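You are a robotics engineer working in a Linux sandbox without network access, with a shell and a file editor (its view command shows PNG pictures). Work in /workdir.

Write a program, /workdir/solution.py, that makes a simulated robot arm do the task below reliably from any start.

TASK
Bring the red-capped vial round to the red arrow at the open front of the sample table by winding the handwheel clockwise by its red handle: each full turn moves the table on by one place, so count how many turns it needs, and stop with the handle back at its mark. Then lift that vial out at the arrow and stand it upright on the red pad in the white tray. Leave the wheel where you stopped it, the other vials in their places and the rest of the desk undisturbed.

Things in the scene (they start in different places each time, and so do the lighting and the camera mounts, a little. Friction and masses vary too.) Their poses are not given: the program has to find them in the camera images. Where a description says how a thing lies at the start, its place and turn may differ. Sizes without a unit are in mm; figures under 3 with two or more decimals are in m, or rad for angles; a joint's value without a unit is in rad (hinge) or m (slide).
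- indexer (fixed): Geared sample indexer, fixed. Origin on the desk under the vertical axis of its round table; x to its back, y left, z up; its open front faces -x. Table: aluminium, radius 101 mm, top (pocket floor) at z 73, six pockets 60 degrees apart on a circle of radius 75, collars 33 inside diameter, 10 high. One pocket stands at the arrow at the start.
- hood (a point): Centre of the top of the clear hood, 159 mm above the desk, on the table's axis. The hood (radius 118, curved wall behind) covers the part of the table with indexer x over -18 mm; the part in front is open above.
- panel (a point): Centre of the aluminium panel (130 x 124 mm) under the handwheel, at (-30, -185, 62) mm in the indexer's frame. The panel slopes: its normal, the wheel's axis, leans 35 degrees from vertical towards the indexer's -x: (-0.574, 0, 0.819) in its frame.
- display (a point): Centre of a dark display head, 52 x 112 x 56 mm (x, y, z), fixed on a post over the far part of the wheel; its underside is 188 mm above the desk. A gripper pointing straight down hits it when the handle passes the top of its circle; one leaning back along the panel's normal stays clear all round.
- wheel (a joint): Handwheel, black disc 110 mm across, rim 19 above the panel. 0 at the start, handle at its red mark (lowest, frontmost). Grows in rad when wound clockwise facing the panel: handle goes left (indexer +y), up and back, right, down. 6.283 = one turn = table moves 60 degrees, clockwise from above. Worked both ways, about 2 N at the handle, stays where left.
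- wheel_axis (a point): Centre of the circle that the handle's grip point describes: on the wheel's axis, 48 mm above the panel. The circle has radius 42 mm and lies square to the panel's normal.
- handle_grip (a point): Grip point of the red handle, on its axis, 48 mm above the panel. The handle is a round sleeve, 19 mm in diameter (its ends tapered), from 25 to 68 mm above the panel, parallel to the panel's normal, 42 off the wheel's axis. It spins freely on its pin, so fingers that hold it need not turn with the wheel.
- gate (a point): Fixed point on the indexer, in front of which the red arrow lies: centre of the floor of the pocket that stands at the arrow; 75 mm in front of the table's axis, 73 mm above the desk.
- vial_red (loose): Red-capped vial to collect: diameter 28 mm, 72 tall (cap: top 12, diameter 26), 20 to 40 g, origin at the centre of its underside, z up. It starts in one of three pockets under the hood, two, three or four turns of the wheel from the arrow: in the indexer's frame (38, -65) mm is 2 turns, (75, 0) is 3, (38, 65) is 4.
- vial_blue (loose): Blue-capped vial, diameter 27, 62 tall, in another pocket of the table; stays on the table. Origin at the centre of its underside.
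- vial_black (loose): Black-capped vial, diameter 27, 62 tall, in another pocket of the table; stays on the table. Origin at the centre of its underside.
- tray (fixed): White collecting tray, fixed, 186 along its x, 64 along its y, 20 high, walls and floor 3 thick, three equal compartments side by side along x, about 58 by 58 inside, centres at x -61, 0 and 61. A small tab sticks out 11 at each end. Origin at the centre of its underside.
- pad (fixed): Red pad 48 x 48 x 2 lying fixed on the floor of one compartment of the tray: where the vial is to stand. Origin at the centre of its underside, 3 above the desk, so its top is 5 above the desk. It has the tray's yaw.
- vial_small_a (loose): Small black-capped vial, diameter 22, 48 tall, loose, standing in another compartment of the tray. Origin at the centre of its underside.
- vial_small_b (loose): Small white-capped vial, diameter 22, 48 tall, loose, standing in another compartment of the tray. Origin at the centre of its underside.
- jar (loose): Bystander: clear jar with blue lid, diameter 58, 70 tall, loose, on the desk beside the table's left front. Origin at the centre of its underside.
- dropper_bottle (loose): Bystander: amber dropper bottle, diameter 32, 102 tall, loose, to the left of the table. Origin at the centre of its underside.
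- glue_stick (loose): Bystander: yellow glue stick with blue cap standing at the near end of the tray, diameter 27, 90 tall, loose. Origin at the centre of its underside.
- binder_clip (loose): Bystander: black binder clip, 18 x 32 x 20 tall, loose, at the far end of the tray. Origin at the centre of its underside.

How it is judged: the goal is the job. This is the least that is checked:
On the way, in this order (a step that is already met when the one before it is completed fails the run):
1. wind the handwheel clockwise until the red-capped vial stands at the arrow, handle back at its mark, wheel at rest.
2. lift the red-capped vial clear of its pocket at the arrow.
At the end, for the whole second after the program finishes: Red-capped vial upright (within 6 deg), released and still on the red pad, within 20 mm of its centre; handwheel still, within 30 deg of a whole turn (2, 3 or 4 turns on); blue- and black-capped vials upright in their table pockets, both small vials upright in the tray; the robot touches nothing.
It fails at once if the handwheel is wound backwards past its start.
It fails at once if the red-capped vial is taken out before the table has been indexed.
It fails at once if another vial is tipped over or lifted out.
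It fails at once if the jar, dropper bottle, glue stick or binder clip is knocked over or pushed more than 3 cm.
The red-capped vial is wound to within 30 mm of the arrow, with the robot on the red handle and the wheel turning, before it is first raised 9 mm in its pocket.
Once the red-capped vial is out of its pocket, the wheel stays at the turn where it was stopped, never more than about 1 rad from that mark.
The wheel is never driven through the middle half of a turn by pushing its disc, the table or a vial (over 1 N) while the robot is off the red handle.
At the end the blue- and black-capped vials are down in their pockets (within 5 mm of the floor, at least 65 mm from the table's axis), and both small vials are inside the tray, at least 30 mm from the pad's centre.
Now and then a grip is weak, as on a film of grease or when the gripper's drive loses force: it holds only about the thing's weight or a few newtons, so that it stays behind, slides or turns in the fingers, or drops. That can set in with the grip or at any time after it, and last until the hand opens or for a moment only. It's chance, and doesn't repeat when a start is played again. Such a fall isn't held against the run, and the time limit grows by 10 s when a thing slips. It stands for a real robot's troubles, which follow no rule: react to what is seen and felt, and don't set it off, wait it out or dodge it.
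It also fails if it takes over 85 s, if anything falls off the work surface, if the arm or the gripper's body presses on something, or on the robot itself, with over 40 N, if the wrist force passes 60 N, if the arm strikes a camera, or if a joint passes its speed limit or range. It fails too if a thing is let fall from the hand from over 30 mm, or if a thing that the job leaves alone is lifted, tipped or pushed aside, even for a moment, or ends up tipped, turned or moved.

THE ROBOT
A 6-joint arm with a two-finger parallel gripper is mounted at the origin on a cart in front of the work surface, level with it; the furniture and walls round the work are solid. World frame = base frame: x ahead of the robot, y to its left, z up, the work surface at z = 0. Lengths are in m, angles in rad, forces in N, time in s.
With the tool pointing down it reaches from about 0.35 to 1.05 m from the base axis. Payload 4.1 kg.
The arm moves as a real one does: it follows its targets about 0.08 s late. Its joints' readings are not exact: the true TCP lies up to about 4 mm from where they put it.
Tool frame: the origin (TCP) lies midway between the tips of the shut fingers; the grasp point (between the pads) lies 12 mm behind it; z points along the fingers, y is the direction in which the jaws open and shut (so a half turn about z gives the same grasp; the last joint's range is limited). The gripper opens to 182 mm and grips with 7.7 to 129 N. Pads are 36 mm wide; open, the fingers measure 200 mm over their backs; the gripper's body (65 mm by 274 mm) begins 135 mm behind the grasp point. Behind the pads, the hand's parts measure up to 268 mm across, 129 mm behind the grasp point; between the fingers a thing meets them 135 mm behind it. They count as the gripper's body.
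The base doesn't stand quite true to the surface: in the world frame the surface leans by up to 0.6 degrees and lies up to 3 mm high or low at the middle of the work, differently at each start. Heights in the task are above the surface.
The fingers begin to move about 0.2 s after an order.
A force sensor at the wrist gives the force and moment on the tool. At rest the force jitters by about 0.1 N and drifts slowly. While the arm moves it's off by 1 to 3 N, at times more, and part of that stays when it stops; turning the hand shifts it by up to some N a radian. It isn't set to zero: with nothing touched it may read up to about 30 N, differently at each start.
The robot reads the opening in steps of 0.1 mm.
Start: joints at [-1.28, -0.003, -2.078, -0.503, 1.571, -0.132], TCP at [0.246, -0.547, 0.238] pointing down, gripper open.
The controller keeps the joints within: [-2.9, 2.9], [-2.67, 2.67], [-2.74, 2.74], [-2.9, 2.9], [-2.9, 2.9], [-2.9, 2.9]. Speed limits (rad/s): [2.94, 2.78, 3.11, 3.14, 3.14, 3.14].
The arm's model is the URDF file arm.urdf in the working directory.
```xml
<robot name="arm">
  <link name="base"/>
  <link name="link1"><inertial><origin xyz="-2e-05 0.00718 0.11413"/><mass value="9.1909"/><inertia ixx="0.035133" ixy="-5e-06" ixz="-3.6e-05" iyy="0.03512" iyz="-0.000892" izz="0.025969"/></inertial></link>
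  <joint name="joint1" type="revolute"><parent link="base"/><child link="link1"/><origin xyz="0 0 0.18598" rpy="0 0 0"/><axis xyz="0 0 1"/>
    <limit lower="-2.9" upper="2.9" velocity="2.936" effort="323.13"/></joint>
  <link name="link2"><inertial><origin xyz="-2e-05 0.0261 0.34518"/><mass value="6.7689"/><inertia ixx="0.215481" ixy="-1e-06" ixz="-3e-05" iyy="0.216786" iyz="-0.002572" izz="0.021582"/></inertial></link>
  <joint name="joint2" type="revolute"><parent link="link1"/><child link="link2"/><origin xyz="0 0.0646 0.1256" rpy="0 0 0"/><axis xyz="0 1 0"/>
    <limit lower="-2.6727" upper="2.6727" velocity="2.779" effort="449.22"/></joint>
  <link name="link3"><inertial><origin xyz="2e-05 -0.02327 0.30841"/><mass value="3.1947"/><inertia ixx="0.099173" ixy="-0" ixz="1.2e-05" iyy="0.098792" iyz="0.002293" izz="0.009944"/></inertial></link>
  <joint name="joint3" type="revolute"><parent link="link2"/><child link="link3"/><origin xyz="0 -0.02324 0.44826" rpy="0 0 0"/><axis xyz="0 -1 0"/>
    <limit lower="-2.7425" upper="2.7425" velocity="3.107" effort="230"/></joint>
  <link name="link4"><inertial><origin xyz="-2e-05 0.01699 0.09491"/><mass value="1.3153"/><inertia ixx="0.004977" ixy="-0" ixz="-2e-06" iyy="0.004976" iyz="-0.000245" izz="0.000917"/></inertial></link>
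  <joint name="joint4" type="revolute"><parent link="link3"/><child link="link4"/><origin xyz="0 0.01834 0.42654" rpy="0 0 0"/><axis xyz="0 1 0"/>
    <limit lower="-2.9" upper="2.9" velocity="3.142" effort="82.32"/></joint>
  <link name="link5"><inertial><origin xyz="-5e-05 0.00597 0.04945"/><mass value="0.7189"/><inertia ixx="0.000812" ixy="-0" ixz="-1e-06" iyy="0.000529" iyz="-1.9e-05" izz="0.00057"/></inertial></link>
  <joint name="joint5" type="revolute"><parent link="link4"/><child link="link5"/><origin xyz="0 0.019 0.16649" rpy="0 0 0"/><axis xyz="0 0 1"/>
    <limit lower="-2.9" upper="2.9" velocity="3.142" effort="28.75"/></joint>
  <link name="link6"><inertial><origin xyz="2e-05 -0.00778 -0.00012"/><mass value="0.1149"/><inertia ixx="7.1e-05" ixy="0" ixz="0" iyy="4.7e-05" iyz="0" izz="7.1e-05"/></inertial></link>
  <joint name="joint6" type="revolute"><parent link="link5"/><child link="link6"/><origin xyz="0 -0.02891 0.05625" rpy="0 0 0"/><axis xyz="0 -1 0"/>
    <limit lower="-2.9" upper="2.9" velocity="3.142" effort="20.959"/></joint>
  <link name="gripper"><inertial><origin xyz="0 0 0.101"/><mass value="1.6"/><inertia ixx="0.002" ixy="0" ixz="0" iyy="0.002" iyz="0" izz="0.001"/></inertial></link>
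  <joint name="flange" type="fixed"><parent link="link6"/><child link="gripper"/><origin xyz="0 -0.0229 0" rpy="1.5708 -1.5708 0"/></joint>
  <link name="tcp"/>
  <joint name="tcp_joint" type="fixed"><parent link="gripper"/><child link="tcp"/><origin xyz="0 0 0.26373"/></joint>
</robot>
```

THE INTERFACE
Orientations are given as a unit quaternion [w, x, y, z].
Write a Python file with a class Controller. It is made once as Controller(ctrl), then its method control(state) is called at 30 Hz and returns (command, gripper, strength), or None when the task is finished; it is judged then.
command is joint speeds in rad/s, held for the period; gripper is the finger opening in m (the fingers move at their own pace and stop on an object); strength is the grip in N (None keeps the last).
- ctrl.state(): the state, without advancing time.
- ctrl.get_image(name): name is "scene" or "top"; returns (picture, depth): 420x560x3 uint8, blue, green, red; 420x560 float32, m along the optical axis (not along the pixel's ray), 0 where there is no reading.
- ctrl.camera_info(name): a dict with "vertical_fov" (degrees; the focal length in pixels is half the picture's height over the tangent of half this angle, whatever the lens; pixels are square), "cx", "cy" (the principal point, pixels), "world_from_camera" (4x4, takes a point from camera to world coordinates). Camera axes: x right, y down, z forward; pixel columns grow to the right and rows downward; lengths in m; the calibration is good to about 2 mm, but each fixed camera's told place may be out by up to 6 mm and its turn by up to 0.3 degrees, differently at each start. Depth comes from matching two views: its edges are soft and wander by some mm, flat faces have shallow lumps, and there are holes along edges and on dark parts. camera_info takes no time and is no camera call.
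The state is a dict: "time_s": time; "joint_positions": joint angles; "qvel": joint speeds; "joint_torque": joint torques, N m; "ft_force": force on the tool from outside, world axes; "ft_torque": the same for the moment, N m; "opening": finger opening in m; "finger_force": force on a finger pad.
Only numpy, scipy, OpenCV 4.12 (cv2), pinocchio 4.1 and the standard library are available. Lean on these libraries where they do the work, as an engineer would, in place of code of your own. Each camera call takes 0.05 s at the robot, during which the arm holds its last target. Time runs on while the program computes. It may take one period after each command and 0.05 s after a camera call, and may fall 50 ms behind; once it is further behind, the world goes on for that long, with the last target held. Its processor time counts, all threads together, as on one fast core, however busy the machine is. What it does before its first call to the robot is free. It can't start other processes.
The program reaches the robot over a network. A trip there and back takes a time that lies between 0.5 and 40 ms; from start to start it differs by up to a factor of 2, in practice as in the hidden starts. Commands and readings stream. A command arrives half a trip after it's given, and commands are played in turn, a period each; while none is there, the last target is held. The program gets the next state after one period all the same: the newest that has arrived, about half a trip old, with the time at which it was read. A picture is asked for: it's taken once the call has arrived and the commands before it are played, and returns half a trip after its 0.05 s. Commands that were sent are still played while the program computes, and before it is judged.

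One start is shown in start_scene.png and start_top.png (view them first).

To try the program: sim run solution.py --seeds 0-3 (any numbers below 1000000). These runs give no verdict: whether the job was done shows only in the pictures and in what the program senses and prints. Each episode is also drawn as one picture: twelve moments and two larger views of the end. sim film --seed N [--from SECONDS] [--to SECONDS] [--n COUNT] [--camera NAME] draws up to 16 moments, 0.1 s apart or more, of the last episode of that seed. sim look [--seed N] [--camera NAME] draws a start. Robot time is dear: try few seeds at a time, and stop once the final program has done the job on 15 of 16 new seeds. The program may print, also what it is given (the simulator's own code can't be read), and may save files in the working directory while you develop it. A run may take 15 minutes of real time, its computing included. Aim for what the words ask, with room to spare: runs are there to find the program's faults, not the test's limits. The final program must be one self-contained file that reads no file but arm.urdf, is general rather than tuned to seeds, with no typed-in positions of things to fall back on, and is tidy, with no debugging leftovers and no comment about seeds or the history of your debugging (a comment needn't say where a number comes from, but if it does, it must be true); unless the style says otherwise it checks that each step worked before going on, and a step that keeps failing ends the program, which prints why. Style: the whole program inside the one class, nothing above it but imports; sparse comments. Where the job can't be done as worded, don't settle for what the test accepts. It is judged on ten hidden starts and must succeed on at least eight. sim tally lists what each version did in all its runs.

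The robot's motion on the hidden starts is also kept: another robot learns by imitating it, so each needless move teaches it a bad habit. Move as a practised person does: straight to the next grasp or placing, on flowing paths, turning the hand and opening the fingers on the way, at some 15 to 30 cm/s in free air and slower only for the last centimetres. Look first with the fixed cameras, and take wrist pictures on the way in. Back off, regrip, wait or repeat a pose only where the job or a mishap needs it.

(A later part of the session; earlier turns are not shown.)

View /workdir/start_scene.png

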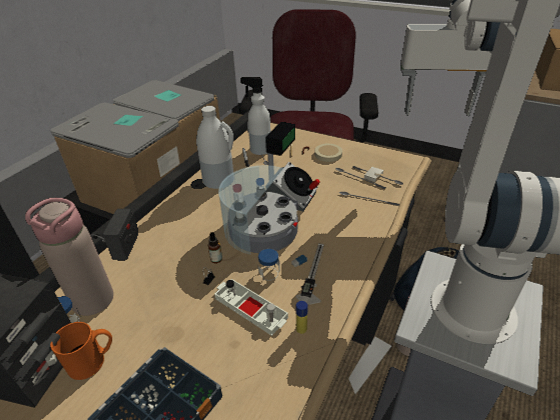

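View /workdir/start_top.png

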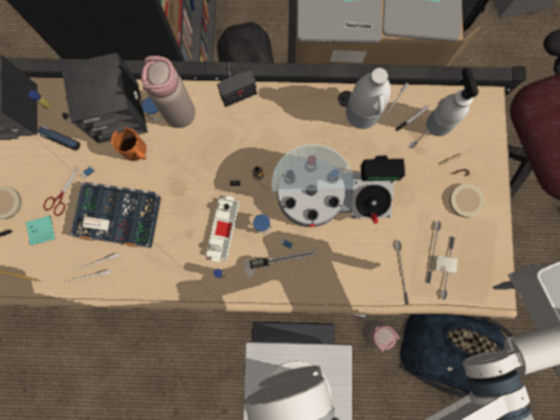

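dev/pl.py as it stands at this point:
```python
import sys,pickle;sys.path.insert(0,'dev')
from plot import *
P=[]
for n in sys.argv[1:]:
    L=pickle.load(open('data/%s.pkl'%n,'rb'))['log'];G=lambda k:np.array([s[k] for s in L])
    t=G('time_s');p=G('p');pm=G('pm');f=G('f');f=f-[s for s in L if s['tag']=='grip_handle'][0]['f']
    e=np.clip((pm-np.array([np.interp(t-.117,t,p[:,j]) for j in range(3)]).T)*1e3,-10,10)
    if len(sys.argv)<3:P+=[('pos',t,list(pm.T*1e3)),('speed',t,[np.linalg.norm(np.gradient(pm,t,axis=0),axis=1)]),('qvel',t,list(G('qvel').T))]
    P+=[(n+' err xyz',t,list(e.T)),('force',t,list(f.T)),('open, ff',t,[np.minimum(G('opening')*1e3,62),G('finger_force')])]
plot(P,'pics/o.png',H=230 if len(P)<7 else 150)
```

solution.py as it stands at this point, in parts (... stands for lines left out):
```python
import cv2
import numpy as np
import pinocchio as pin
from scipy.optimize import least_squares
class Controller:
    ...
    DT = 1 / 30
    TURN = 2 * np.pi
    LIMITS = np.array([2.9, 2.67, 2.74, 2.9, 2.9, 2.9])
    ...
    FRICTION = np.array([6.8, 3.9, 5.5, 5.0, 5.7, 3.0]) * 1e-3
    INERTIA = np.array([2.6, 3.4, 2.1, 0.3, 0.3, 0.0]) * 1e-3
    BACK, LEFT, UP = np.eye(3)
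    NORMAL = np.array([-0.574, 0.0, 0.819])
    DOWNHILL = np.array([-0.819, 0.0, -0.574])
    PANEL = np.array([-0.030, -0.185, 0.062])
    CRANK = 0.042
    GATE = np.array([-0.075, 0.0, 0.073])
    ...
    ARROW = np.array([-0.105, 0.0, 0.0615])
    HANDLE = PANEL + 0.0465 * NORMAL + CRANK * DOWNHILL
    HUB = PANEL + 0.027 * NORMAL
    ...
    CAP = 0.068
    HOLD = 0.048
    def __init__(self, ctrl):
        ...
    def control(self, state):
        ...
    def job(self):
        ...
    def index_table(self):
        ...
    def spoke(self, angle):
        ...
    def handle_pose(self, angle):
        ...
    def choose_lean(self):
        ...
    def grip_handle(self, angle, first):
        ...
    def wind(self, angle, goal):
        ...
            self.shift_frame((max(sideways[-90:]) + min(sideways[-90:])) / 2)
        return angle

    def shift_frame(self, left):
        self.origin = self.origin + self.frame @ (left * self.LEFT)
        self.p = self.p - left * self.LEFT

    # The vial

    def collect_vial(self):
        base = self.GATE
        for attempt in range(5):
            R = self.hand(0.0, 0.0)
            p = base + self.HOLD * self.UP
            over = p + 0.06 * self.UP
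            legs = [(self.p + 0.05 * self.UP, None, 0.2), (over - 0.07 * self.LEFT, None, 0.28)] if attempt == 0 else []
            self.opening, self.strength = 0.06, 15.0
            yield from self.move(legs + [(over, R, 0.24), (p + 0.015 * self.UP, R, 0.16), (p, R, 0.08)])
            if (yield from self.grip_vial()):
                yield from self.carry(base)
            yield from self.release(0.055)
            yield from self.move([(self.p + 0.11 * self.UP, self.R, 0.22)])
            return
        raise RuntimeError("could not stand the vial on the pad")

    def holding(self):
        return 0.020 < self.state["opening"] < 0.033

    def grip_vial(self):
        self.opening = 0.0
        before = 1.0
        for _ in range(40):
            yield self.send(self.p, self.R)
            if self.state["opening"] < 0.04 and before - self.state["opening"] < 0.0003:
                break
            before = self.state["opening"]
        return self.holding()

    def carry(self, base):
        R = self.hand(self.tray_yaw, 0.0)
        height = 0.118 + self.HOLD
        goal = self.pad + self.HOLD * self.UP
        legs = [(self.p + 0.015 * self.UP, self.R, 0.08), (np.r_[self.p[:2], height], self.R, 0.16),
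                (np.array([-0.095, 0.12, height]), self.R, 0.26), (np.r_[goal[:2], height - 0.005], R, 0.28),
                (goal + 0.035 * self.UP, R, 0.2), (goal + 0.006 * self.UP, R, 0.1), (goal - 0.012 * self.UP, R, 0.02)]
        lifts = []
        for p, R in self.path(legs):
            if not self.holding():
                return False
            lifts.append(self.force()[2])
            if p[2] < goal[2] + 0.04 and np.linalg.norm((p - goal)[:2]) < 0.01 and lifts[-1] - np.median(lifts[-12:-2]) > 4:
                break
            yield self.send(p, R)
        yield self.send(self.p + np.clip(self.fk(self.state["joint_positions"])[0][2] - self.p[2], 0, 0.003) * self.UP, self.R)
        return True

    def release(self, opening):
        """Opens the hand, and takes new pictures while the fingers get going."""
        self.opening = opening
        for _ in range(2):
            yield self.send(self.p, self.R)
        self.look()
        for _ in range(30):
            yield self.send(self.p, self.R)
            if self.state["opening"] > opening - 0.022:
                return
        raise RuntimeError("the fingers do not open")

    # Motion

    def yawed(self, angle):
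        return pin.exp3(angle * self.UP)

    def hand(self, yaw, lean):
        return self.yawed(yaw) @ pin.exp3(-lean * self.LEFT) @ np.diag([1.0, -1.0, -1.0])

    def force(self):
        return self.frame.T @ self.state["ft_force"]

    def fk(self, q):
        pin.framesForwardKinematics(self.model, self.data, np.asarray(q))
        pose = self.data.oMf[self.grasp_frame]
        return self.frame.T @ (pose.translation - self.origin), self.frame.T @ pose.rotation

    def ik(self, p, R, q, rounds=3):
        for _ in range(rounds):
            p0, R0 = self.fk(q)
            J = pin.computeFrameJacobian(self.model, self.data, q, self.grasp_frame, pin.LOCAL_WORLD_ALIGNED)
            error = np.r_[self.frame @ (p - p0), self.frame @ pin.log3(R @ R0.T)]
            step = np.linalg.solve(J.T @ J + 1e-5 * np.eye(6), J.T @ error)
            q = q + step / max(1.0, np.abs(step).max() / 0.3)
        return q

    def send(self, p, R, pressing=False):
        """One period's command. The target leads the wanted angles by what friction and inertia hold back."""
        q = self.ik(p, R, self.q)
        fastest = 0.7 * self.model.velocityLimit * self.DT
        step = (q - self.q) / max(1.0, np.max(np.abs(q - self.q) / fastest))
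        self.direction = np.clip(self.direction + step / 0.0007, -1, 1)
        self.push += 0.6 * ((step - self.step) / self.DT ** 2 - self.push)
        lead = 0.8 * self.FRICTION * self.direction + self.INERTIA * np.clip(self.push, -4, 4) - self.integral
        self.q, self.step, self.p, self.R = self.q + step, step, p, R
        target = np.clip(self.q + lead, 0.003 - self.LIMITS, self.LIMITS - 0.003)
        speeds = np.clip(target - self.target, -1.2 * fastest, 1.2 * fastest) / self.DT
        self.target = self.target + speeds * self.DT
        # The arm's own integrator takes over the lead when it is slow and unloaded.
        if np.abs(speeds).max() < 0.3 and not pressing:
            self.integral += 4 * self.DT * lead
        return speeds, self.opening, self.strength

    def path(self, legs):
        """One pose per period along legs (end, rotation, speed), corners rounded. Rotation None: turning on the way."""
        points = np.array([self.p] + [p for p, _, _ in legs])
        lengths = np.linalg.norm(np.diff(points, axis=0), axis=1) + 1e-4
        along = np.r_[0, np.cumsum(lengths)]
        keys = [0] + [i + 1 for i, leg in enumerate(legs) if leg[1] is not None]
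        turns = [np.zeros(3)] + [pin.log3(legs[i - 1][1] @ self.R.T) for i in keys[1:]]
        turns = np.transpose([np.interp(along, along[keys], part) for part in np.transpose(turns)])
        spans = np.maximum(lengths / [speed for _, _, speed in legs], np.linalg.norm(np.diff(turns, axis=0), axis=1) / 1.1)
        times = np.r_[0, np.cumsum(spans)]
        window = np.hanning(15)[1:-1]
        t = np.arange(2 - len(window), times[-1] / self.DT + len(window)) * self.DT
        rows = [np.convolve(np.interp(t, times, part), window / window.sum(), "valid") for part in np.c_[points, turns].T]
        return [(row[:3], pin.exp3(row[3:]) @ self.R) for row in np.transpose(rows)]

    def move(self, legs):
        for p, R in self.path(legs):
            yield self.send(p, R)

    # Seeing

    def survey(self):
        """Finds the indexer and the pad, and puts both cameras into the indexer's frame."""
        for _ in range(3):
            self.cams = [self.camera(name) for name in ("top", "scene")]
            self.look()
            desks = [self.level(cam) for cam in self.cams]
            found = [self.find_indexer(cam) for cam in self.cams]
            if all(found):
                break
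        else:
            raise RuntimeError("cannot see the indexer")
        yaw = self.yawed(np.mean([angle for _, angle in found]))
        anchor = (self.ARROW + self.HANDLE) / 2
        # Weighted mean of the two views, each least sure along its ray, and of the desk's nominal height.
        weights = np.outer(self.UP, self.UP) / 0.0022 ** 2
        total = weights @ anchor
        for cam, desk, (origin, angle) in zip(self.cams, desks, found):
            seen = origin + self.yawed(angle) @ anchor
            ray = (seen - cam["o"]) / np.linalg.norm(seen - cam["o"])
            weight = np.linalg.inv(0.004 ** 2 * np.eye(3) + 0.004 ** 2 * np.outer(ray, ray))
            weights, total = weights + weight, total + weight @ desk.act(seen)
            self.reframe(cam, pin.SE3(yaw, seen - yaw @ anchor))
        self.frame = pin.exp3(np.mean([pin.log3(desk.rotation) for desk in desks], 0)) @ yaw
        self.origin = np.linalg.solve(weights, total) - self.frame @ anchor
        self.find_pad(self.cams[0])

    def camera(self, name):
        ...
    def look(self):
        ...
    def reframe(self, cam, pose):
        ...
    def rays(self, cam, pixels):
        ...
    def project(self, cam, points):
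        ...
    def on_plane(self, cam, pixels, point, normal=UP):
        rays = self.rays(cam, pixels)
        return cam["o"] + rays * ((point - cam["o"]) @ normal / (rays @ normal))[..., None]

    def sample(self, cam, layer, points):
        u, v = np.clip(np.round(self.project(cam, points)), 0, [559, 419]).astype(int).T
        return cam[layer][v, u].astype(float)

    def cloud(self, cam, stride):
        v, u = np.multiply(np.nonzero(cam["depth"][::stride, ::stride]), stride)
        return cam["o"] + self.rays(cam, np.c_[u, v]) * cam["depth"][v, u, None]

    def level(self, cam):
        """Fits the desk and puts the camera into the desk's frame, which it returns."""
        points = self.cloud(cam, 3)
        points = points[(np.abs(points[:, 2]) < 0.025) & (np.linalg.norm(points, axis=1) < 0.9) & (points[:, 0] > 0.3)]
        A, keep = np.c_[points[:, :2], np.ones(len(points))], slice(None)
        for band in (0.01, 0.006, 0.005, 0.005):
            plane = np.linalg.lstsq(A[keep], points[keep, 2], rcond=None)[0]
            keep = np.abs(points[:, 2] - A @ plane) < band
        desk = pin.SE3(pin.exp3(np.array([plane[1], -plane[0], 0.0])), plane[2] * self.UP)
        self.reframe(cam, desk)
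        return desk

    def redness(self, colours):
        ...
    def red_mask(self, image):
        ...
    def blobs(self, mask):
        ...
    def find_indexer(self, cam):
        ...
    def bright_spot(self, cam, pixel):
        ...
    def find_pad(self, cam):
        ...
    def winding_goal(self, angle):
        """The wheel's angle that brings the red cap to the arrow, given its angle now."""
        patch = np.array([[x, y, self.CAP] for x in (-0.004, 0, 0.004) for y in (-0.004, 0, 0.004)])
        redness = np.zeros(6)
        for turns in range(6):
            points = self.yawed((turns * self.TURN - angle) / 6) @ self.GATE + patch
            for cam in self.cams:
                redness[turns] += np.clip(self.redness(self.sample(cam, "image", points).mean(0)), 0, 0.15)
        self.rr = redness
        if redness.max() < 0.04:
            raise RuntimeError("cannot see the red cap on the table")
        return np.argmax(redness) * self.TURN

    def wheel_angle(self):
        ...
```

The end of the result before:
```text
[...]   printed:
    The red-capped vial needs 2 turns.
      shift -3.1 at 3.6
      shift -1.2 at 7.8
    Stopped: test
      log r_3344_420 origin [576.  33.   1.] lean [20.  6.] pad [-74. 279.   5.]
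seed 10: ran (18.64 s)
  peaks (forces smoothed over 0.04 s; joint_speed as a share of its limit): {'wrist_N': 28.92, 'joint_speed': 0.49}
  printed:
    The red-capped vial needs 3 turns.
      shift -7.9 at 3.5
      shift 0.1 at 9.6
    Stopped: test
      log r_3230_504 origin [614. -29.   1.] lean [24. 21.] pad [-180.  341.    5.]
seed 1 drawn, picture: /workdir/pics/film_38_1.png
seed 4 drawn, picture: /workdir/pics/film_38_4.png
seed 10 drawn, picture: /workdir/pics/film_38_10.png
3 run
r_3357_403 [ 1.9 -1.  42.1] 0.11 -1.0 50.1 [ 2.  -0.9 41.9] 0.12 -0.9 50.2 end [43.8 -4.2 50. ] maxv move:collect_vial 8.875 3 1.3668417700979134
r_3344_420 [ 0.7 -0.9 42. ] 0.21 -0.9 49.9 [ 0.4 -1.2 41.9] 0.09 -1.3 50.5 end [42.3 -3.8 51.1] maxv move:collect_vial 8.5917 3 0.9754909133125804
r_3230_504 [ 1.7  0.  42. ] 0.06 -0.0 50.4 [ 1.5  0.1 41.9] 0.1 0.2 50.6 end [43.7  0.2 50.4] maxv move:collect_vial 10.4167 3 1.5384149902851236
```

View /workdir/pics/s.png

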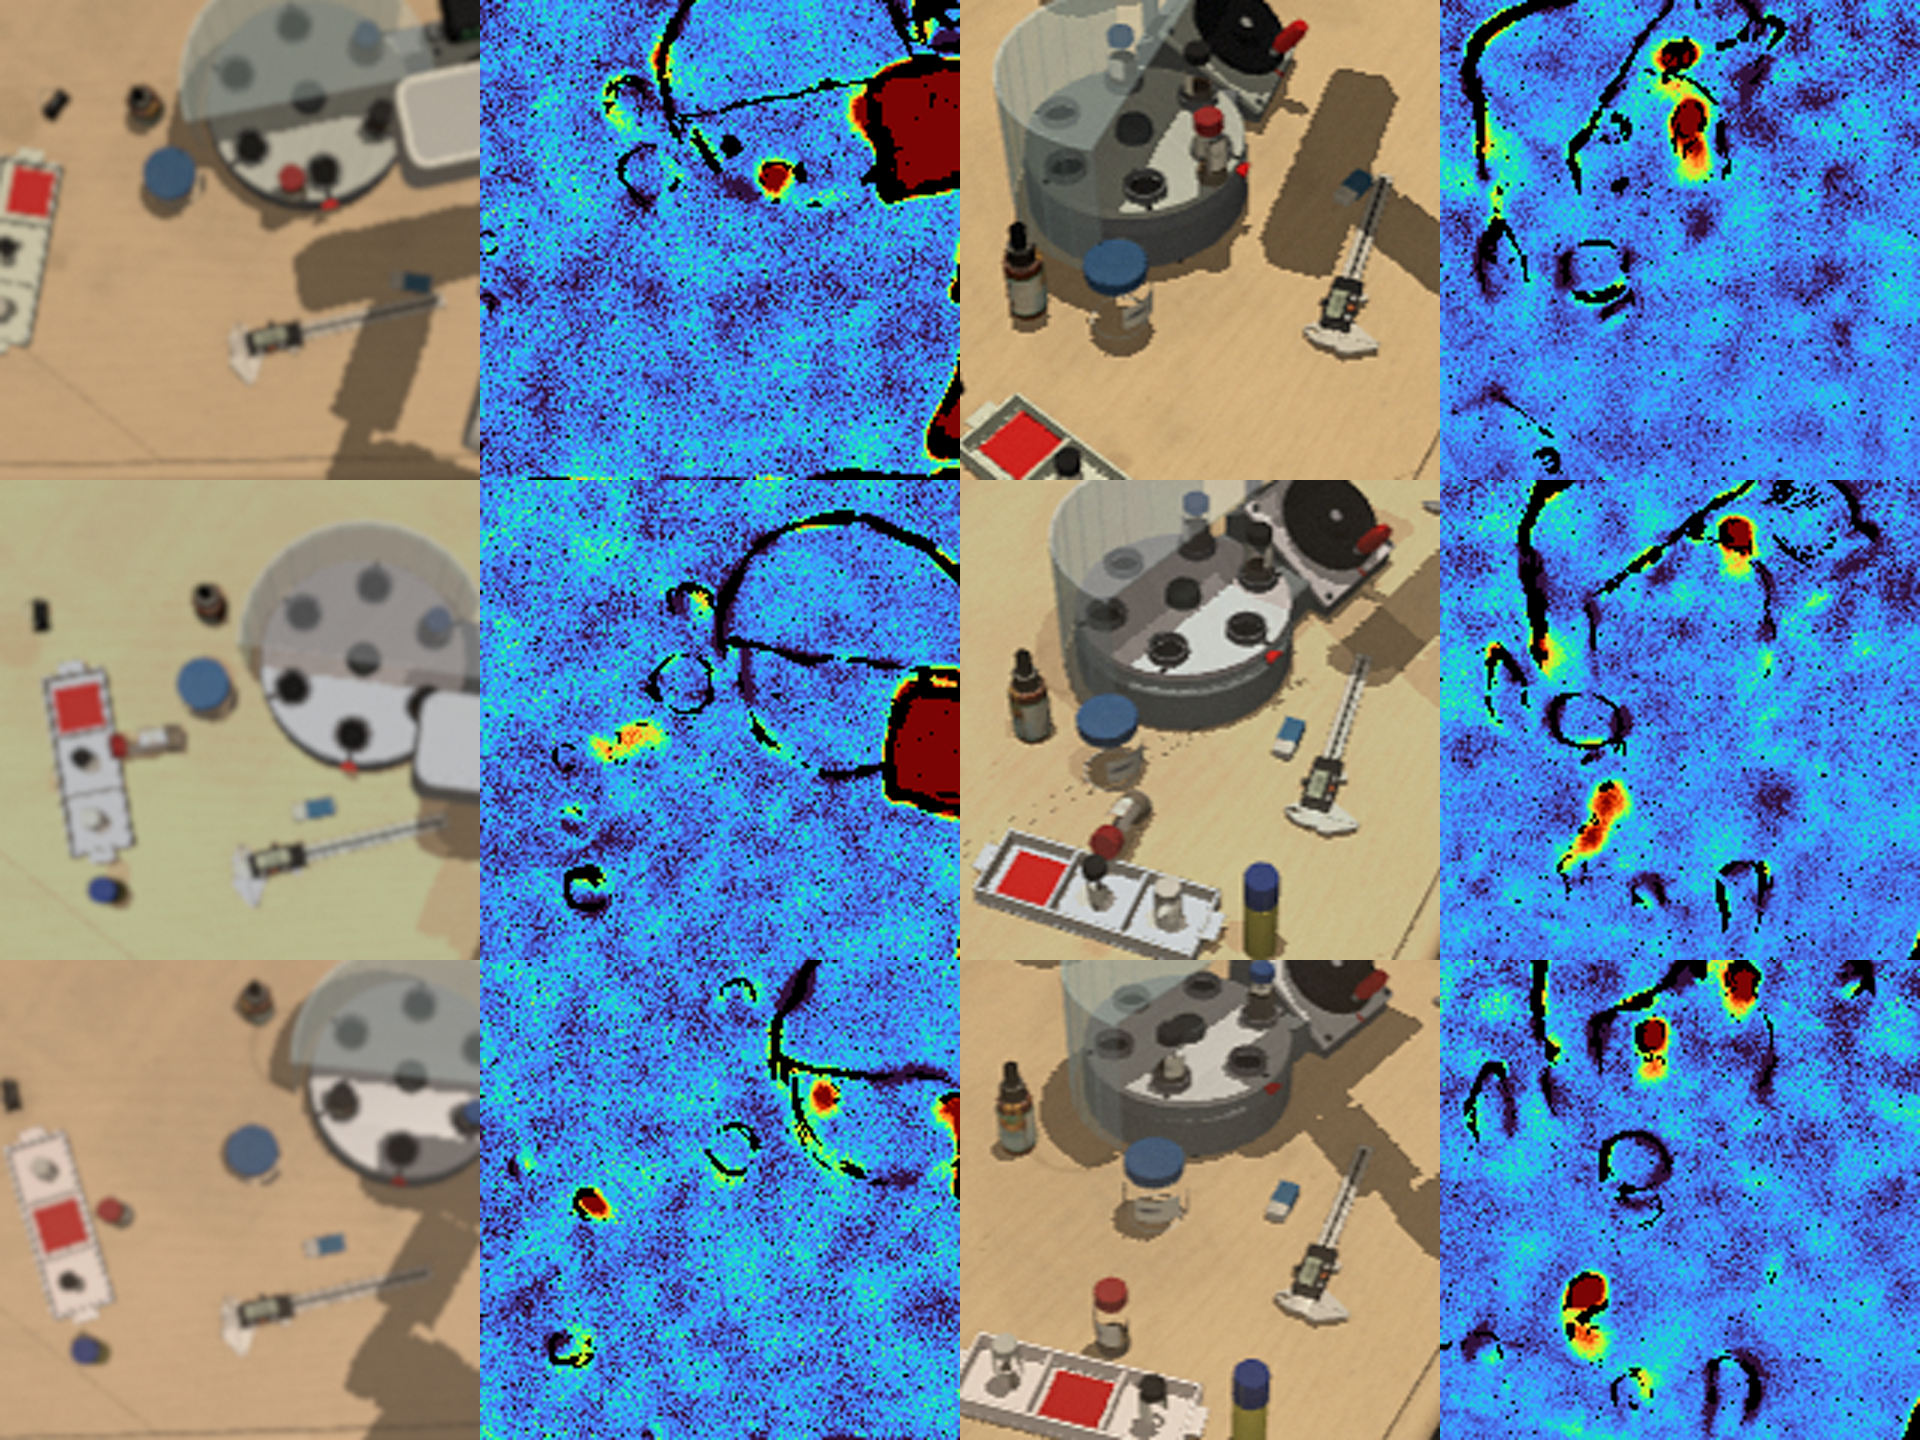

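```bash
cd /workdir; python3 - <<'E'
s=open('solution.py').read()
a=s.index('    # The vial\n');b=s.index('    def release(self')
s=s[:a]+'''    # The vial

    def collect_vial(self):
        p, R = self.GATE + self.HOLD * self.UP, self.hand(0.0, 0.0)
        over = p + 0.06 * self.UP
        reach = [(self.p + 0.05 * self.UP, None, 0.2), (over - 0.07 * self.LEFT, None, 0.28), (over, R, 0.24)]
        reach += [(p + 0.015 * self.UP, R, 0.16), (p, R, 0.08)]
        place = (self.pad + self.HOLD * self.UP, self.hand(self.tray_yaw, 0.0))
        opening = 0.06
        for _ in range(4):
            self.opening, self.strength = opening, 15.0
            yield from self.lower(reach, closing=True)
            placed = (yield from self.grip_vial()) and (yield from self.carry(*place))
            yield from self.release(0.052)
            yield from self.move([(self.p + (0.09 if placed else 0.05) * self.UP, self.R, 0.22)])
            self.look()
            vial = self.find_vial()
            if not self.on_pad(vial):
                print("The vial is not on the pad; looking for it.")
                if not self.stands_at(vial, self.GATE, 0.008):
                    yield from self.step_aside()
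                    vial = self.find_vial()
            if self.on_pad(vial):
                return
            if vial is None:
                raise RuntimeError("cannot see the red-capped vial")
            reach, place, opening = self.plan_regrasp(*vial)
        raise RuntimeError("could not stand the vial on the pad")

    def stands_at(self, vial, point, within):
        return vial is not None and vial[1][2] == 1 and np.linalg.norm(((vial[0] - point) * [1, 1, 0.4])) < within

    def on_pad(self, vial):
        return self.stands_at(vial, self.pad, 0.016)

    def holding(self):
        return 0.020 < self.state["opening"] < 0.033

    def grip_vial(self):
        """Shuts the fingers; a grip that feels weak is taken again before anything is lifted."""
        for again in range(3):
            if again:
                print("Weak grip on the vial; gripping again.")
                yield from self.release(0.056)
            self.opening, widths = 0.0, []
            for _ in range(40):
                yield self.send(self.p, self.R)
                widths.append(self.state["opening"])
                if len(widths) > 7 and widths[-1] < 0.04 and abs(widths[-2] - widths[-1]) < 0.0003:
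                    break
            if not self.holding() or self.state["finger_force"] > 0.5 * self.strength:
                break
        return self.holding()

    def carry_legs(self, start, start_R, goal, R):
        at_gate = np.linalg.norm((start - self.GATE)[:2]) < 0.012
        on_indexer = np.linalg.norm(start[:2]) < 0.14
        height = 0.215 if on_indexer and not at_gate else 0.174
        legs = [(start + 0.015 * self.UP, start_R, 0.08), (np.r_[start[:2], height], start_R, 0.17)]
        if on_indexer:
            legs.append((np.array([-0.095, 0.12, height]), None, 0.26))
        return legs + [(np.r_[goal[:2], 0.168], R, 0.28), (goal + 0.035 * self.UP, R, 0.2),
                       (goal + 0.006 * self.UP, R, 0.1), (goal - 0.012 * self.UP, R, 0.022)]

    def carry(self, goal, R):
        for command in self.lower(self.carry_legs(self.p, self.R, goal, R)):
            yield command
            if not self.holding():
                print("The vial slipped from the fingers.")
                yield from self.brake()
                return False
        return True

    def step_aside(self):
        """Takes pictures with the hand above the handwheel, out of both cameras' way."""
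        lookout = self.HANDLE + [0.0, -0.05, 0.19]
        legs = [(np.r_[self.p[:2], max(self.p[2], 0.2)], self.R, 0.22), (lookout, self.hand(0.0, 0.0), 0.28)]
        yield from self.move(legs)
        self.look()

    def plan_regrasp(self, base, axis):
        """Approach, placing pose and opening that keep the hand clearest. A lying vial is stood up in the hand."""
        grasps = []
        if axis[2] == 1:
            if self.stands_at((base, axis), self.GATE, 0.008):
                base = self.GATE
            for yaw in np.radians([0, 30, -30, 60, -60, 90, -90]):
                grasps.append((base + self.HOLD * self.UP, self.hand(yaw, 0.0), np.eye(3), 0.056, abs(yaw)))
        else:
            heading = np.arctan2(axis[1], axis[0])
            upright = pin.exp3(np.arccos(axis[2]) * self.yawed(heading) @ -self.LEFT)
            for lean in np.radians([45, 35, 25]):
                raised = 0.012 * np.cos(lean) + 0.018 * np.sin(lean) - 0.011
                for hold in (0.042, 0.034):
                    for flip in (0, np.pi):
                        R = self.hand(heading + np.pi, lean) @ self.yawed(flip)
                        grasps.append((base + hold * axis + raised * self.UP, R, upright, 0.052, 2 * (0.8 - lean)))
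        obstacles = self.obstacles()
        options = []
        for p, R, upright, opening, cost in grasps:
            over = np.r_[p[:2], max(p[2] + 0.06, 0.19)]
            reach = [(over, R, 0.28), (p + 0.05 * self.UP, R, 0.2), (p + 0.012 * self.UP, R, 0.12), (p, R, 0.04)]
            risk, q = self.rehearse(self.q, reach, opening, obstacles)
            options.append((risk + cost, reach, upright, opening, q))
        for cost, reach, upright, opening, q in sorted(options, key=lambda option: option[0])[:4]:
            p, R, _ = reach[-1]
            places = []
            for yaw in np.radians(np.arange(-180, 180, 30)) if cost < 12 else []:
                turn = self.yawed(yaw) @ upright
                place = (self.pad + turn @ (p - base), turn @ R)
                risk, _ = self.rehearse(q, self.carry_legs(p, R, *place)[1:-1], 0.052, obstacles)
                places.append((risk + abs(yaw), place))
            if places and min(risk for risk, _ in places) < 12:
                return reach, min(places, key=lambda option: option[0])[1], opening
        raise RuntimeError("no clear way to pick the vial up where it fell")

    def obstacles(self):
        """Points of the desk's things: as at the start, and the vials where the table has taken them."""
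        before = np.vstack([self.cloud(cam, 2, cam["first_depth"]) for cam in self.cams])
        now = np.vstack([self.cloud(cam, 2, cam["depth"]) for cam in self.cams])
        pockets = np.array([self.yawed(side * self.TURN / 6) @ self.GATE for side in (-1, 1)])
        vials = (np.linalg.norm(now[:, None, :2] - pockets[:, :2], axis=2).min(1) < 0.015) & (np.abs(now[:, 2] - 0.12) < 0.025)
        near = (before[:, 2] > 0.013) & (before[:, 2] < 0.4) & (np.abs(before[:, :2] - [-0.03, 0.2]).max(1) < 0.5)
        return np.unique(np.round(np.vstack([before[near], now[vials]]) / 0.004), axis=0) * 0.004

    def rehearse(self, q, legs, opening, obstacles):
        """Risk of a move (obstacle points in or near the hand; infinite if out of the joints' range), and where it ends."""
        p0, R0 = self.fk(q)
        boxes = [([0, side * (opening / 2 + 0.006), -0.06], [0.018, 0.006, 0.072]) for side in (-1, 1)]
        boxes.append(([0, 0, -0.21], [0.035, 0.137, 0.081]))
        obstacles = obstacles[np.linalg.norm(obstacles - legs[-1][0], axis=1) < 0.33]
        risk = 0.0
        for p, R, _ in (leg for leg in legs if leg[1] is not None):
            turn = pin.log3(R @ R0.T)
            for share in np.linspace(0, 1, 2 + int(2 * np.linalg.norm(turn) + 8 * np.linalg.norm(p - p0)))[1:]:
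                q = self.ik(p0 + share * (p - p0), pin.exp3(share * turn) @ R0, q, 4)
                if np.any(np.abs(q) > self.LIMITS - 0.04) or abs(np.sin(q[4])) < 0.3 or abs(q[2]) < 0.4:
                    return np.inf, q
            local = (obstacles - p) @ R
            gaps = np.min([np.max(np.abs(local - centre) - half, axis=1) for centre, half in boxes], axis=0)
            risk = max(risk, np.sum(np.clip(1 - gaps / 0.012, 0, 1) ** 4))
            p0, R0 = p, R
        return risk, q

'''+s[b:]
a=s.index('    def move(self');b=s.index('    # Seeing')
s=s[:a]+'''    def move(self, legs):
        for p, R in self.path(legs):
            yield self.send(p, R)

    def lower(self, legs, closing=False):
        """A move that ends downwards and stops early on contact. The order to close allows for the fingers' delay."""
        poses, lifts, felt = self.path(legs), [], 0
        for index, (p, R) in enumerate(poses):
            lifts.append(self.force()[2])
            if index > 14 and np.linalg.norm(p - legs[-1][0]) < 0.06:
                rise = lifts[-1] - np.median(lifts[-14:-2])
                felt = felt + 1 if rise > 7 else 0
                if felt > 1 or (rise > 4 and self.p[2] - p[2] < 0.035 * self.DT):
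                    reached = self.fk(self.state["joint_positions"])[0]
                    for share in (0.6, 1.0):
                        yield self.send(self.p + share * max(reached[2] - self.p[2], 0) * self.UP, self.R, True)
                    return
            if closing and len(poses) - index <= 4:
                self.opening = 0.0
            yield self.send(p, R)

    def brake(self):
        step = self.step
        for share in np.linspace(1, 0, 7)[1:]:
            yield self.send(*self.fk(self.q + share * step))

'''+s[b:]
a=s.index('    def cloud(self');b=s.index('    def level(self')
s=s[:a]+'''    def cloud(self, cam, stride, depth):
        """Points, without those smeared across edges."""
        solid = (depth > 0) & (cv2.dilate(depth, None) - depth < 0.025)
        v, u = np.multiply(np.nonzero(solid[::stride, ::stride]), stride)
        return cam["o"] + self.rays(cam, np.c_[u, v]) * depth[v, u, None]

'''+s[b:]
s=s.replace("points = self.cloud(cam, 3)",'points = self.cloud(cam, 3, cam["depth"])')
s=s.replace('''            self.reframe(cam, pin.SE3(yaw, seen - yaw @ anchor))
''','''            self.reframe(cam, pin.SE3(yaw, seen - yaw @ anchor))
            cam["first_image"], cam["first_depth"] = cam["image"], cam["depth"]
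''')
s=s.replace("        self.rr = redness\n","")
s+='''
    def find_vial(self):
        """Underside and axis of the red-capped vial, from the red that is new since the start; None if not seen."""
        sights = []
        for cam in self.cams:
            valid = (cam["depth"] > 0) & (cam["first_depth"] > 0)
            cam["raised"] = cv2.medianBlur(np.where(valid, cam["first_depth"] - cam["depth"], 0.008).astype(np.float32), 3)
            old = cv2.dilate(self.red_mask(cam["first_image"]), None) & (cam["raised"] < 0.018)
            mask = cv2.morphologyEx(self.red_mask(cam["image"]) & (1 - old), cv2.MORPH_OPEN, np.ones((2, 2), np.uint8))
            blobs = [(area, pixel) for pixel, area in self.blobs(mask)
                     if area >= 12 and np.linalg.norm(pixel - self.project(cam, self.HANDLE)) > 10]
            if blobs:
                sights.append((cam, max(blobs, key=lambda blob: blob[0])[1]))
        cap = self.locate(sights)
        if cap is None:
            return None
        if 0.052 < cap[2] < 0.082 or cap[2] > 0.122:
            return cap - self.CAP * self.UP, self.UP
        axis = self.lying_axis(cap)
        return cap - self.CAP * axis, axis

    def locate(self, sights):
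        """The cap's centre, where the rays cross or else by the depth along one."""
        rays = [self.rays(cam, pixel) for cam, pixel in sights]
        if len(sights) == 2:
            (first, _), (second, _) = sights
            a, b = np.linalg.lstsq(np.c_[rays[0], -rays[1]], second["o"] - first["o"], rcond=None)[0]
            ends = first["o"] + a * rays[0], second["o"] + b * rays[1]
            if np.linalg.norm(ends[0] - ends[1]) < 0.012:
                return np.mean(ends, 0)
        for (cam, pixel), ray in reversed(list(zip(sights, rays))):
            u, v = np.round(pixel).astype(int)
            patch = cam["depth"][max(v - 3, 0):v + 4, max(u - 3, 0):u + 4]
            if np.count_nonzero(patch) > 5:
                return cam["o"] + ray * (np.percentile(patch[patch > 0], 30) + 0.005)
        return None

    def lying_axis(self, cap):
        """The direction (underside to cap) whose outline best covers what has risen in the depth pictures."""
        axes = np.array([[np.cos(a) * np.cos(e), np.sin(a) * np.cos(e), np.sin(e)]
                         for a in np.radians(np.arange(0, 360, 5)) for e in np.radians([-15, 0, 15, 30])])
        scores = -np.abs(axes[:, 2]) * 60 - 1e3 * (cap[2] - self.CAP * axes[:, 2] < 0.004)
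        for cam in self.cams:
            start = self.project(cam, cap)
            radius = 0.014 * cam["f"] / ((cap - cam["o"]) @ cam["R"][:, 2])
            offsets = np.stack(np.meshgrid(np.arange(-30, 31), np.arange(-30, 31)), -1).reshape(-1, 2)
            raised = cv2.getRectSubPix(cam["raised"], (61, 61), tuple(map(float, start))).ravel()
            evidence = np.where(raised > 0.12, 0, np.clip(raised / 0.008 - 1, -1, 1.5))
            spans = self.project(cam, cap - 0.058 * axes) - start
            along = np.clip(spans @ offsets.T / (np.sum(spans ** 2, 1, keepdims=True) + 1e-6), 0, 1)
            scores += (np.linalg.norm(offsets - along[..., None] * spans[:, None], axis=2) < radius) @ evidence
        return axes[np.argmax(scores)]
'''
open('solution.py','w').write(s)
E
cat > dev/fv.py <<'E'
import sys,pickle,time;sys.path.insert(0,'.')
from solution import *
np.set_printoptions(precision=2,suppress=True,linewidth=200)
for nm in sys.argv[1:]:
    D=pickle.load(open('data/%s.pkl'%nm,'rb'));c=Controller(None);c.cams=D['cams'];c.pad=D['pad'];c.origin=D['origin'];c.frame=D['frame'];c.tray_yaw=D['tray_yaw'];S=D['shots']
    c.q=D['log'][-1]['qc'];print(nm,'pad',c.pad*1e3)
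    for t,sh in S[1:]:
        for cam,a,b in zip(c.cams,S[0][1],sh):cam['first_image'],cam['first_depth']=a;cam['image'],cam['depth']=b
        ss=[];loc=Controller.locate
        c.locate=lambda s:(ss.extend(s),loc(c,s))[1]
        t0=time.process_time();v=c.find_vial();print('  t %.1f'%t,None if v is None else (v[0]*1e3,v[1]),c.on_pad(v),[(s[0]['name'],(lambda x:None if x is None else x*1e3)(loc(c,[s]))) for s in ss],'%.2f s'%(time.process_time()-t0))
    if v is not None and not c.on_pad(v):
        t0=time.process_time()
        try:
            r,pl,o=c.plan_regrasp(*v);print('  pick',r[-1][0]*1e3,r[-1][1][:,2],r[-1][1][:,1],'place',pl[0]*1e3,pl[1][:,2],pl[1][:,1])
        except RuntimeError as e:print(e)
        print('  %.2f s'%(time.process_time()-t0),len(c.obstacles()))
E
python3 dev/fv.py r_3357_403 r_3344_420 r_3230_504 r_3074_483 r_3242_492 r_3357_434 r_3107_539 r_3344_421
```

```text
r_3357_403 pad [-23.06 295.5    5.  ]
  t 8.2 (array([-76.3 ,   0.4 ,  66.92]), array([0., 0., 1.])) False [('top', array([-77.09,  -0.03, 130.63])), ('scene', array([-75.26,   1.9 , 136.17]))] 0.03 s
  t 12.4 (array([-87.02,  32.96,  67.91]), array([0., 0., 1.])) False [('scene', array([-87.02,  32.96, 135.91]))] 0.01 s
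  t 13.8 (array([-87.75,  29.84,  66.8 ]), array([0., 0., 1.])) False [('top', array([-88.95,  29.53, 133.66])), ('scene', array([-87.6 ,  33.39, 137.98]))] 0.01 s
  t 13.8 (array([-87.62,  29.67,  66.64]), array([0., 0., 1.])) False [('top', array([-88.83,  29.38, 133.93])), ('scene', array([-86.63,  30.78, 135.59]))] 0.01 s
  pick [-87.62  29.67 114.64] [ 0.  0. -1.] [ 0. -1.  0.] place [-23.06 295.5   53.  ] [ 0.  0. -1.] [ 0. -1.  0.]
  0.19 s 14270
r_3344_420 pad [-73.71 279.4    5.  ]
  t 7.9 (array([-75.91,  -4.91,  66.  ]), array([0., 0., 1.])) False [('top', array([-75.79,  -5.46, 125.49])), ('scene', array([-74.91,  -4.25, 134.18]))] 0.02 s
  t 12.5 (array([-87.32, 169.64,  31.34]), array([-0.42,  0.91,  0.  ])) False [('top', array([ 280.33, -926.96, -261.35])), ('scene', array([-116.06,  231.27,   31.34]))] 0.65 s
  t 14.3 (array([-82.89, 165.39,  24.71]), array([-0.42,  0.91,  0.  ])) False [('top', array([-111.45,  227.59,   20.45])), ('scene', array([-115.1 ,  230.7 ,   31.13]))] 0.49 s
  t 14.3 (array([-82.94, 165.37,  24.64]), array([-0.42,  0.91,  0.  ])) False [('top', array([-111.4 ,  227.67,   19.97])), ('scene', array([-114.7 ,  230.16,   30.2 ]))] 0.48 s
  pick [-100.69  203.43   34.85] [ 0.3  -0.64 -0.71] [-0.91 -0.42  0.  ] place [-69.4  270.14  47.  ] [-0.3   0.64 -0.71] [-0.91 -0.42  0.  ]
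  0.52 s 15679
r_3230_504 pad [-180.28  341.49    5.  ]
  t 9.7 (array([-79.29,  -1.67,  65.42]), array([0., 0., 1.])) False [('top', array([-78.05,  -2.41, 122.81])), ('scene', array([-75.96,  -4.98, 130.13]))] 0.01 s
  t 14.8 (array([-166.76,  280.81,   -5.46]), array([0., 0., 1.])) False [('top', array([-167.13,  281.07,   57.13])), ('scene', array([-165.83,  281.41,   62.7 ]))] 0.01 s
  t 17.1 (array([-166.8 ,  280.57,   -4.58]), array([0., 0., 1.])) False [('top', array([-167.15,  280.82,   58.18])), ('scene', array([-164.67,  279.92,   61.58]))] 0.01 s
  t 17.1 (array([-166.82,  280.57,   -4.95]), array([0., 0., 1.])) False [('top', array([-166.72,  281.7 ,   51.8 ])), ('scene', array([-163.49,  279.  ,   59.58]))] 0.01 s
  pick [-166.82  280.57   43.05] [ 0.  0. -1.] [ 0. -1.  0.] place [-180.28  341.49   53.  ] [ 0.  0. -1.] [ 0. -1.  0.]
  0.16 s 15958
r_3074_483 pad [-46.93 387.53   5.  ]
  t 9.5 (array([-79.12,  -5.71,  66.29]), array([0., 0., 1.])) False [('top', array([-79.14,  -6.63, 128.73])), ('scene', array([-78.84,  -4.13, 135.35]))] 0.01 s
  t 15.3 (array([-48.31, 378.35,  -6.86]), array([0., 0., 1.])) True [('scene', array([-48.31, 378.35,  61.14]))] 0.01 s
  t 16.4 (array([-51.63, 383.52,  -2.14]), array([0., 0., 1.])) True [('scene', array([-51.63, 383.52,  65.86]))] 0.01 s
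r_3242_492 pad [-300.84  415.39    5.  ]
  t 9.4 (array([-78.54,  -0.54,  68.03]), array([0., 0., 1.])) False [('top', array([-78.2 ,  -1.76, 129.53])), ('scene', array([-74.24,  -4.24, 132.35]))] 0.02 s
  t 15.6 (array([-311.76,  421.22,   -1.59]), array([0., 0., 1.])) True [('scene', array([-311.76,  421.22,   66.41]))] 0.01 s
  t 16.7 (array([-242.21,  409.36,   67.64]), array([-0.96,  0.08, -0.26])) False [('scene', array([-307.64,  415.08,   50.04]))] 0.42 s
  pick [-282.62  412.89   66.98] [ 0.7  -0.06 -0.71] [-0.09 -1.    0.  ] place [-291.02  414.53   44.36] [-0.86  0.08 -0.5 ] [-0.09 -1.    0.  ]
  0.42 s 14909
r_3357_434 pad [-23.06 295.5    5.  ]
  t 8.1 (array([-76.51,   1.33,  66.97]), array([0., 0., 1.])) False [('top', array([-76.52,   0.9 , 127.77])), ('scene', array([-75.57,   2.22, 135.7 ]))] 0.01 s
  t 13.7 (array([-32.  , 304.16,   7.9 ]), array([0., 0., 1.])) True [('scene', array([-32.  , 304.16,  75.9 ]))] 0.01 s
  t 14.8 (array([-28.05, 302.35,   0.48]), array([0., 0., 1.])) True [('top', array([576.  , 213.34,  43.32])), ('scene', array([-28.05, 302.35,  68.48]))] 0.01 s
r_3107_539 pad [-184.37  256.53    5.  ]
  t 11.8 (array([  584.08, -1172.94,  -212.12]), array([-1.,  0.,  0.])) False [('top', array([-74.09,  -3.01, 113.89])), ('scene', array([  516.08, -1172.94,  -212.12]))] 0.47 s
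  t 17.2 (array([-188.96,  255.49,    2.91]), array([0., 0., 1.])) True [('scene', array([-188.96,  255.49,   70.91]))] 0.05 s
  t 18.3 (array([-188.04,  254.55,    0.58]), array([0., 0., 1.])) True [('scene', array([-188.04,  254.55,   68.58]))] 0.05 s
r_3344_421 pad [-73.71 279.4    5.  ]
  t 7.9 (array([-76.07,  -5.55,  66.09]), array([0., 0., 1.])) False [('top', array([-76.02,  -6.08, 126.47])), ('scene', array([-74.92,  -5.18, 134.  ]))] 0.05 s
  t 13.3 (array([  467.18, -1338.77,    96.87]), array([0., 0., 1.])) False [('top', array([ 660.07, -840.12, -239.3 ])), ('scene', array([  467.18, -1338.77,   164.87]))] 0.06 s
  t 14.4 (array([-75.15, 273.6 ,  -8.51]), array([0., 0., 1.])) True [('top', array([-84.84, 259.15, 122.72])), ('scene', array([-78.89, 278.7 ,  67.78]))] 0.05 s
```

```bash
cd /workdir; cat > dev/fp.py <<'E'
import sys,pickle,time;sys.path.insert(0,'.')
from solution import *
np.set_printoptions(precision=1,suppress=True,linewidth=200)
T=[]
for nm in sys.argv[1:]:
    D=pickle.load(open('data/%s.pkl'%nm,'rb'));c=Controller(None);c.cams=D['cams'];c.pad=D['pad'];S=D['shots'];col=[]
    for cam,a,b in zip(c.cams,S[0][1],S[-1][1]):
        u,v=c.project(cam,c.pad+[0,0,.04]).round().astype(int);m=c.red_mask(b[0]);o=cv2.dilate(c.red_mask(a[0]),None)
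        im=b[0].copy();mm=np.dstack([o*120,(m&(1-o))*255,m*255])
        for x in (im,mm):col.append(cv2.resize(x[v-30:v+30,u-30:u+30],None,fx=5,fy=5,interpolation=cv2.INTER_NEAREST))
        if cam['name']=='scene':
            P=c.pad+[0,0,.063];u,v=c.project(cam,P).round().astype(int);pa=b[1][v-4:v+5,u-4:u+5];print(nm,(np.percentile(pa[pa>0],[5,15,30,50])-(P-cam['o'])@cam['R'][:,2])*1e3,(pa>0).sum())
    T.append(np.vstack(col))
cv2.imwrite('pics/s.png',np.hstack(T))
E
python3 dev/fp.py r_3074_483 r_3242_492 r_3357_434 r_3107_539 r_3344_421
```

View /workdir/pics/s.png

```text
r_3074_483 [-7.  -4.6 -3.1 -0.6] 53
r_3242_492 [-14.6 -12.  -10.   -4.9] 78
r_3357_434 [-15.  -12.6 -11.   -8.4] 52
r_3107_539 [-7.5 -6.2 -3.3  0.2] 79
r_3344_421 [-9.2 -7.2 -4.3 -0.8] 76
```

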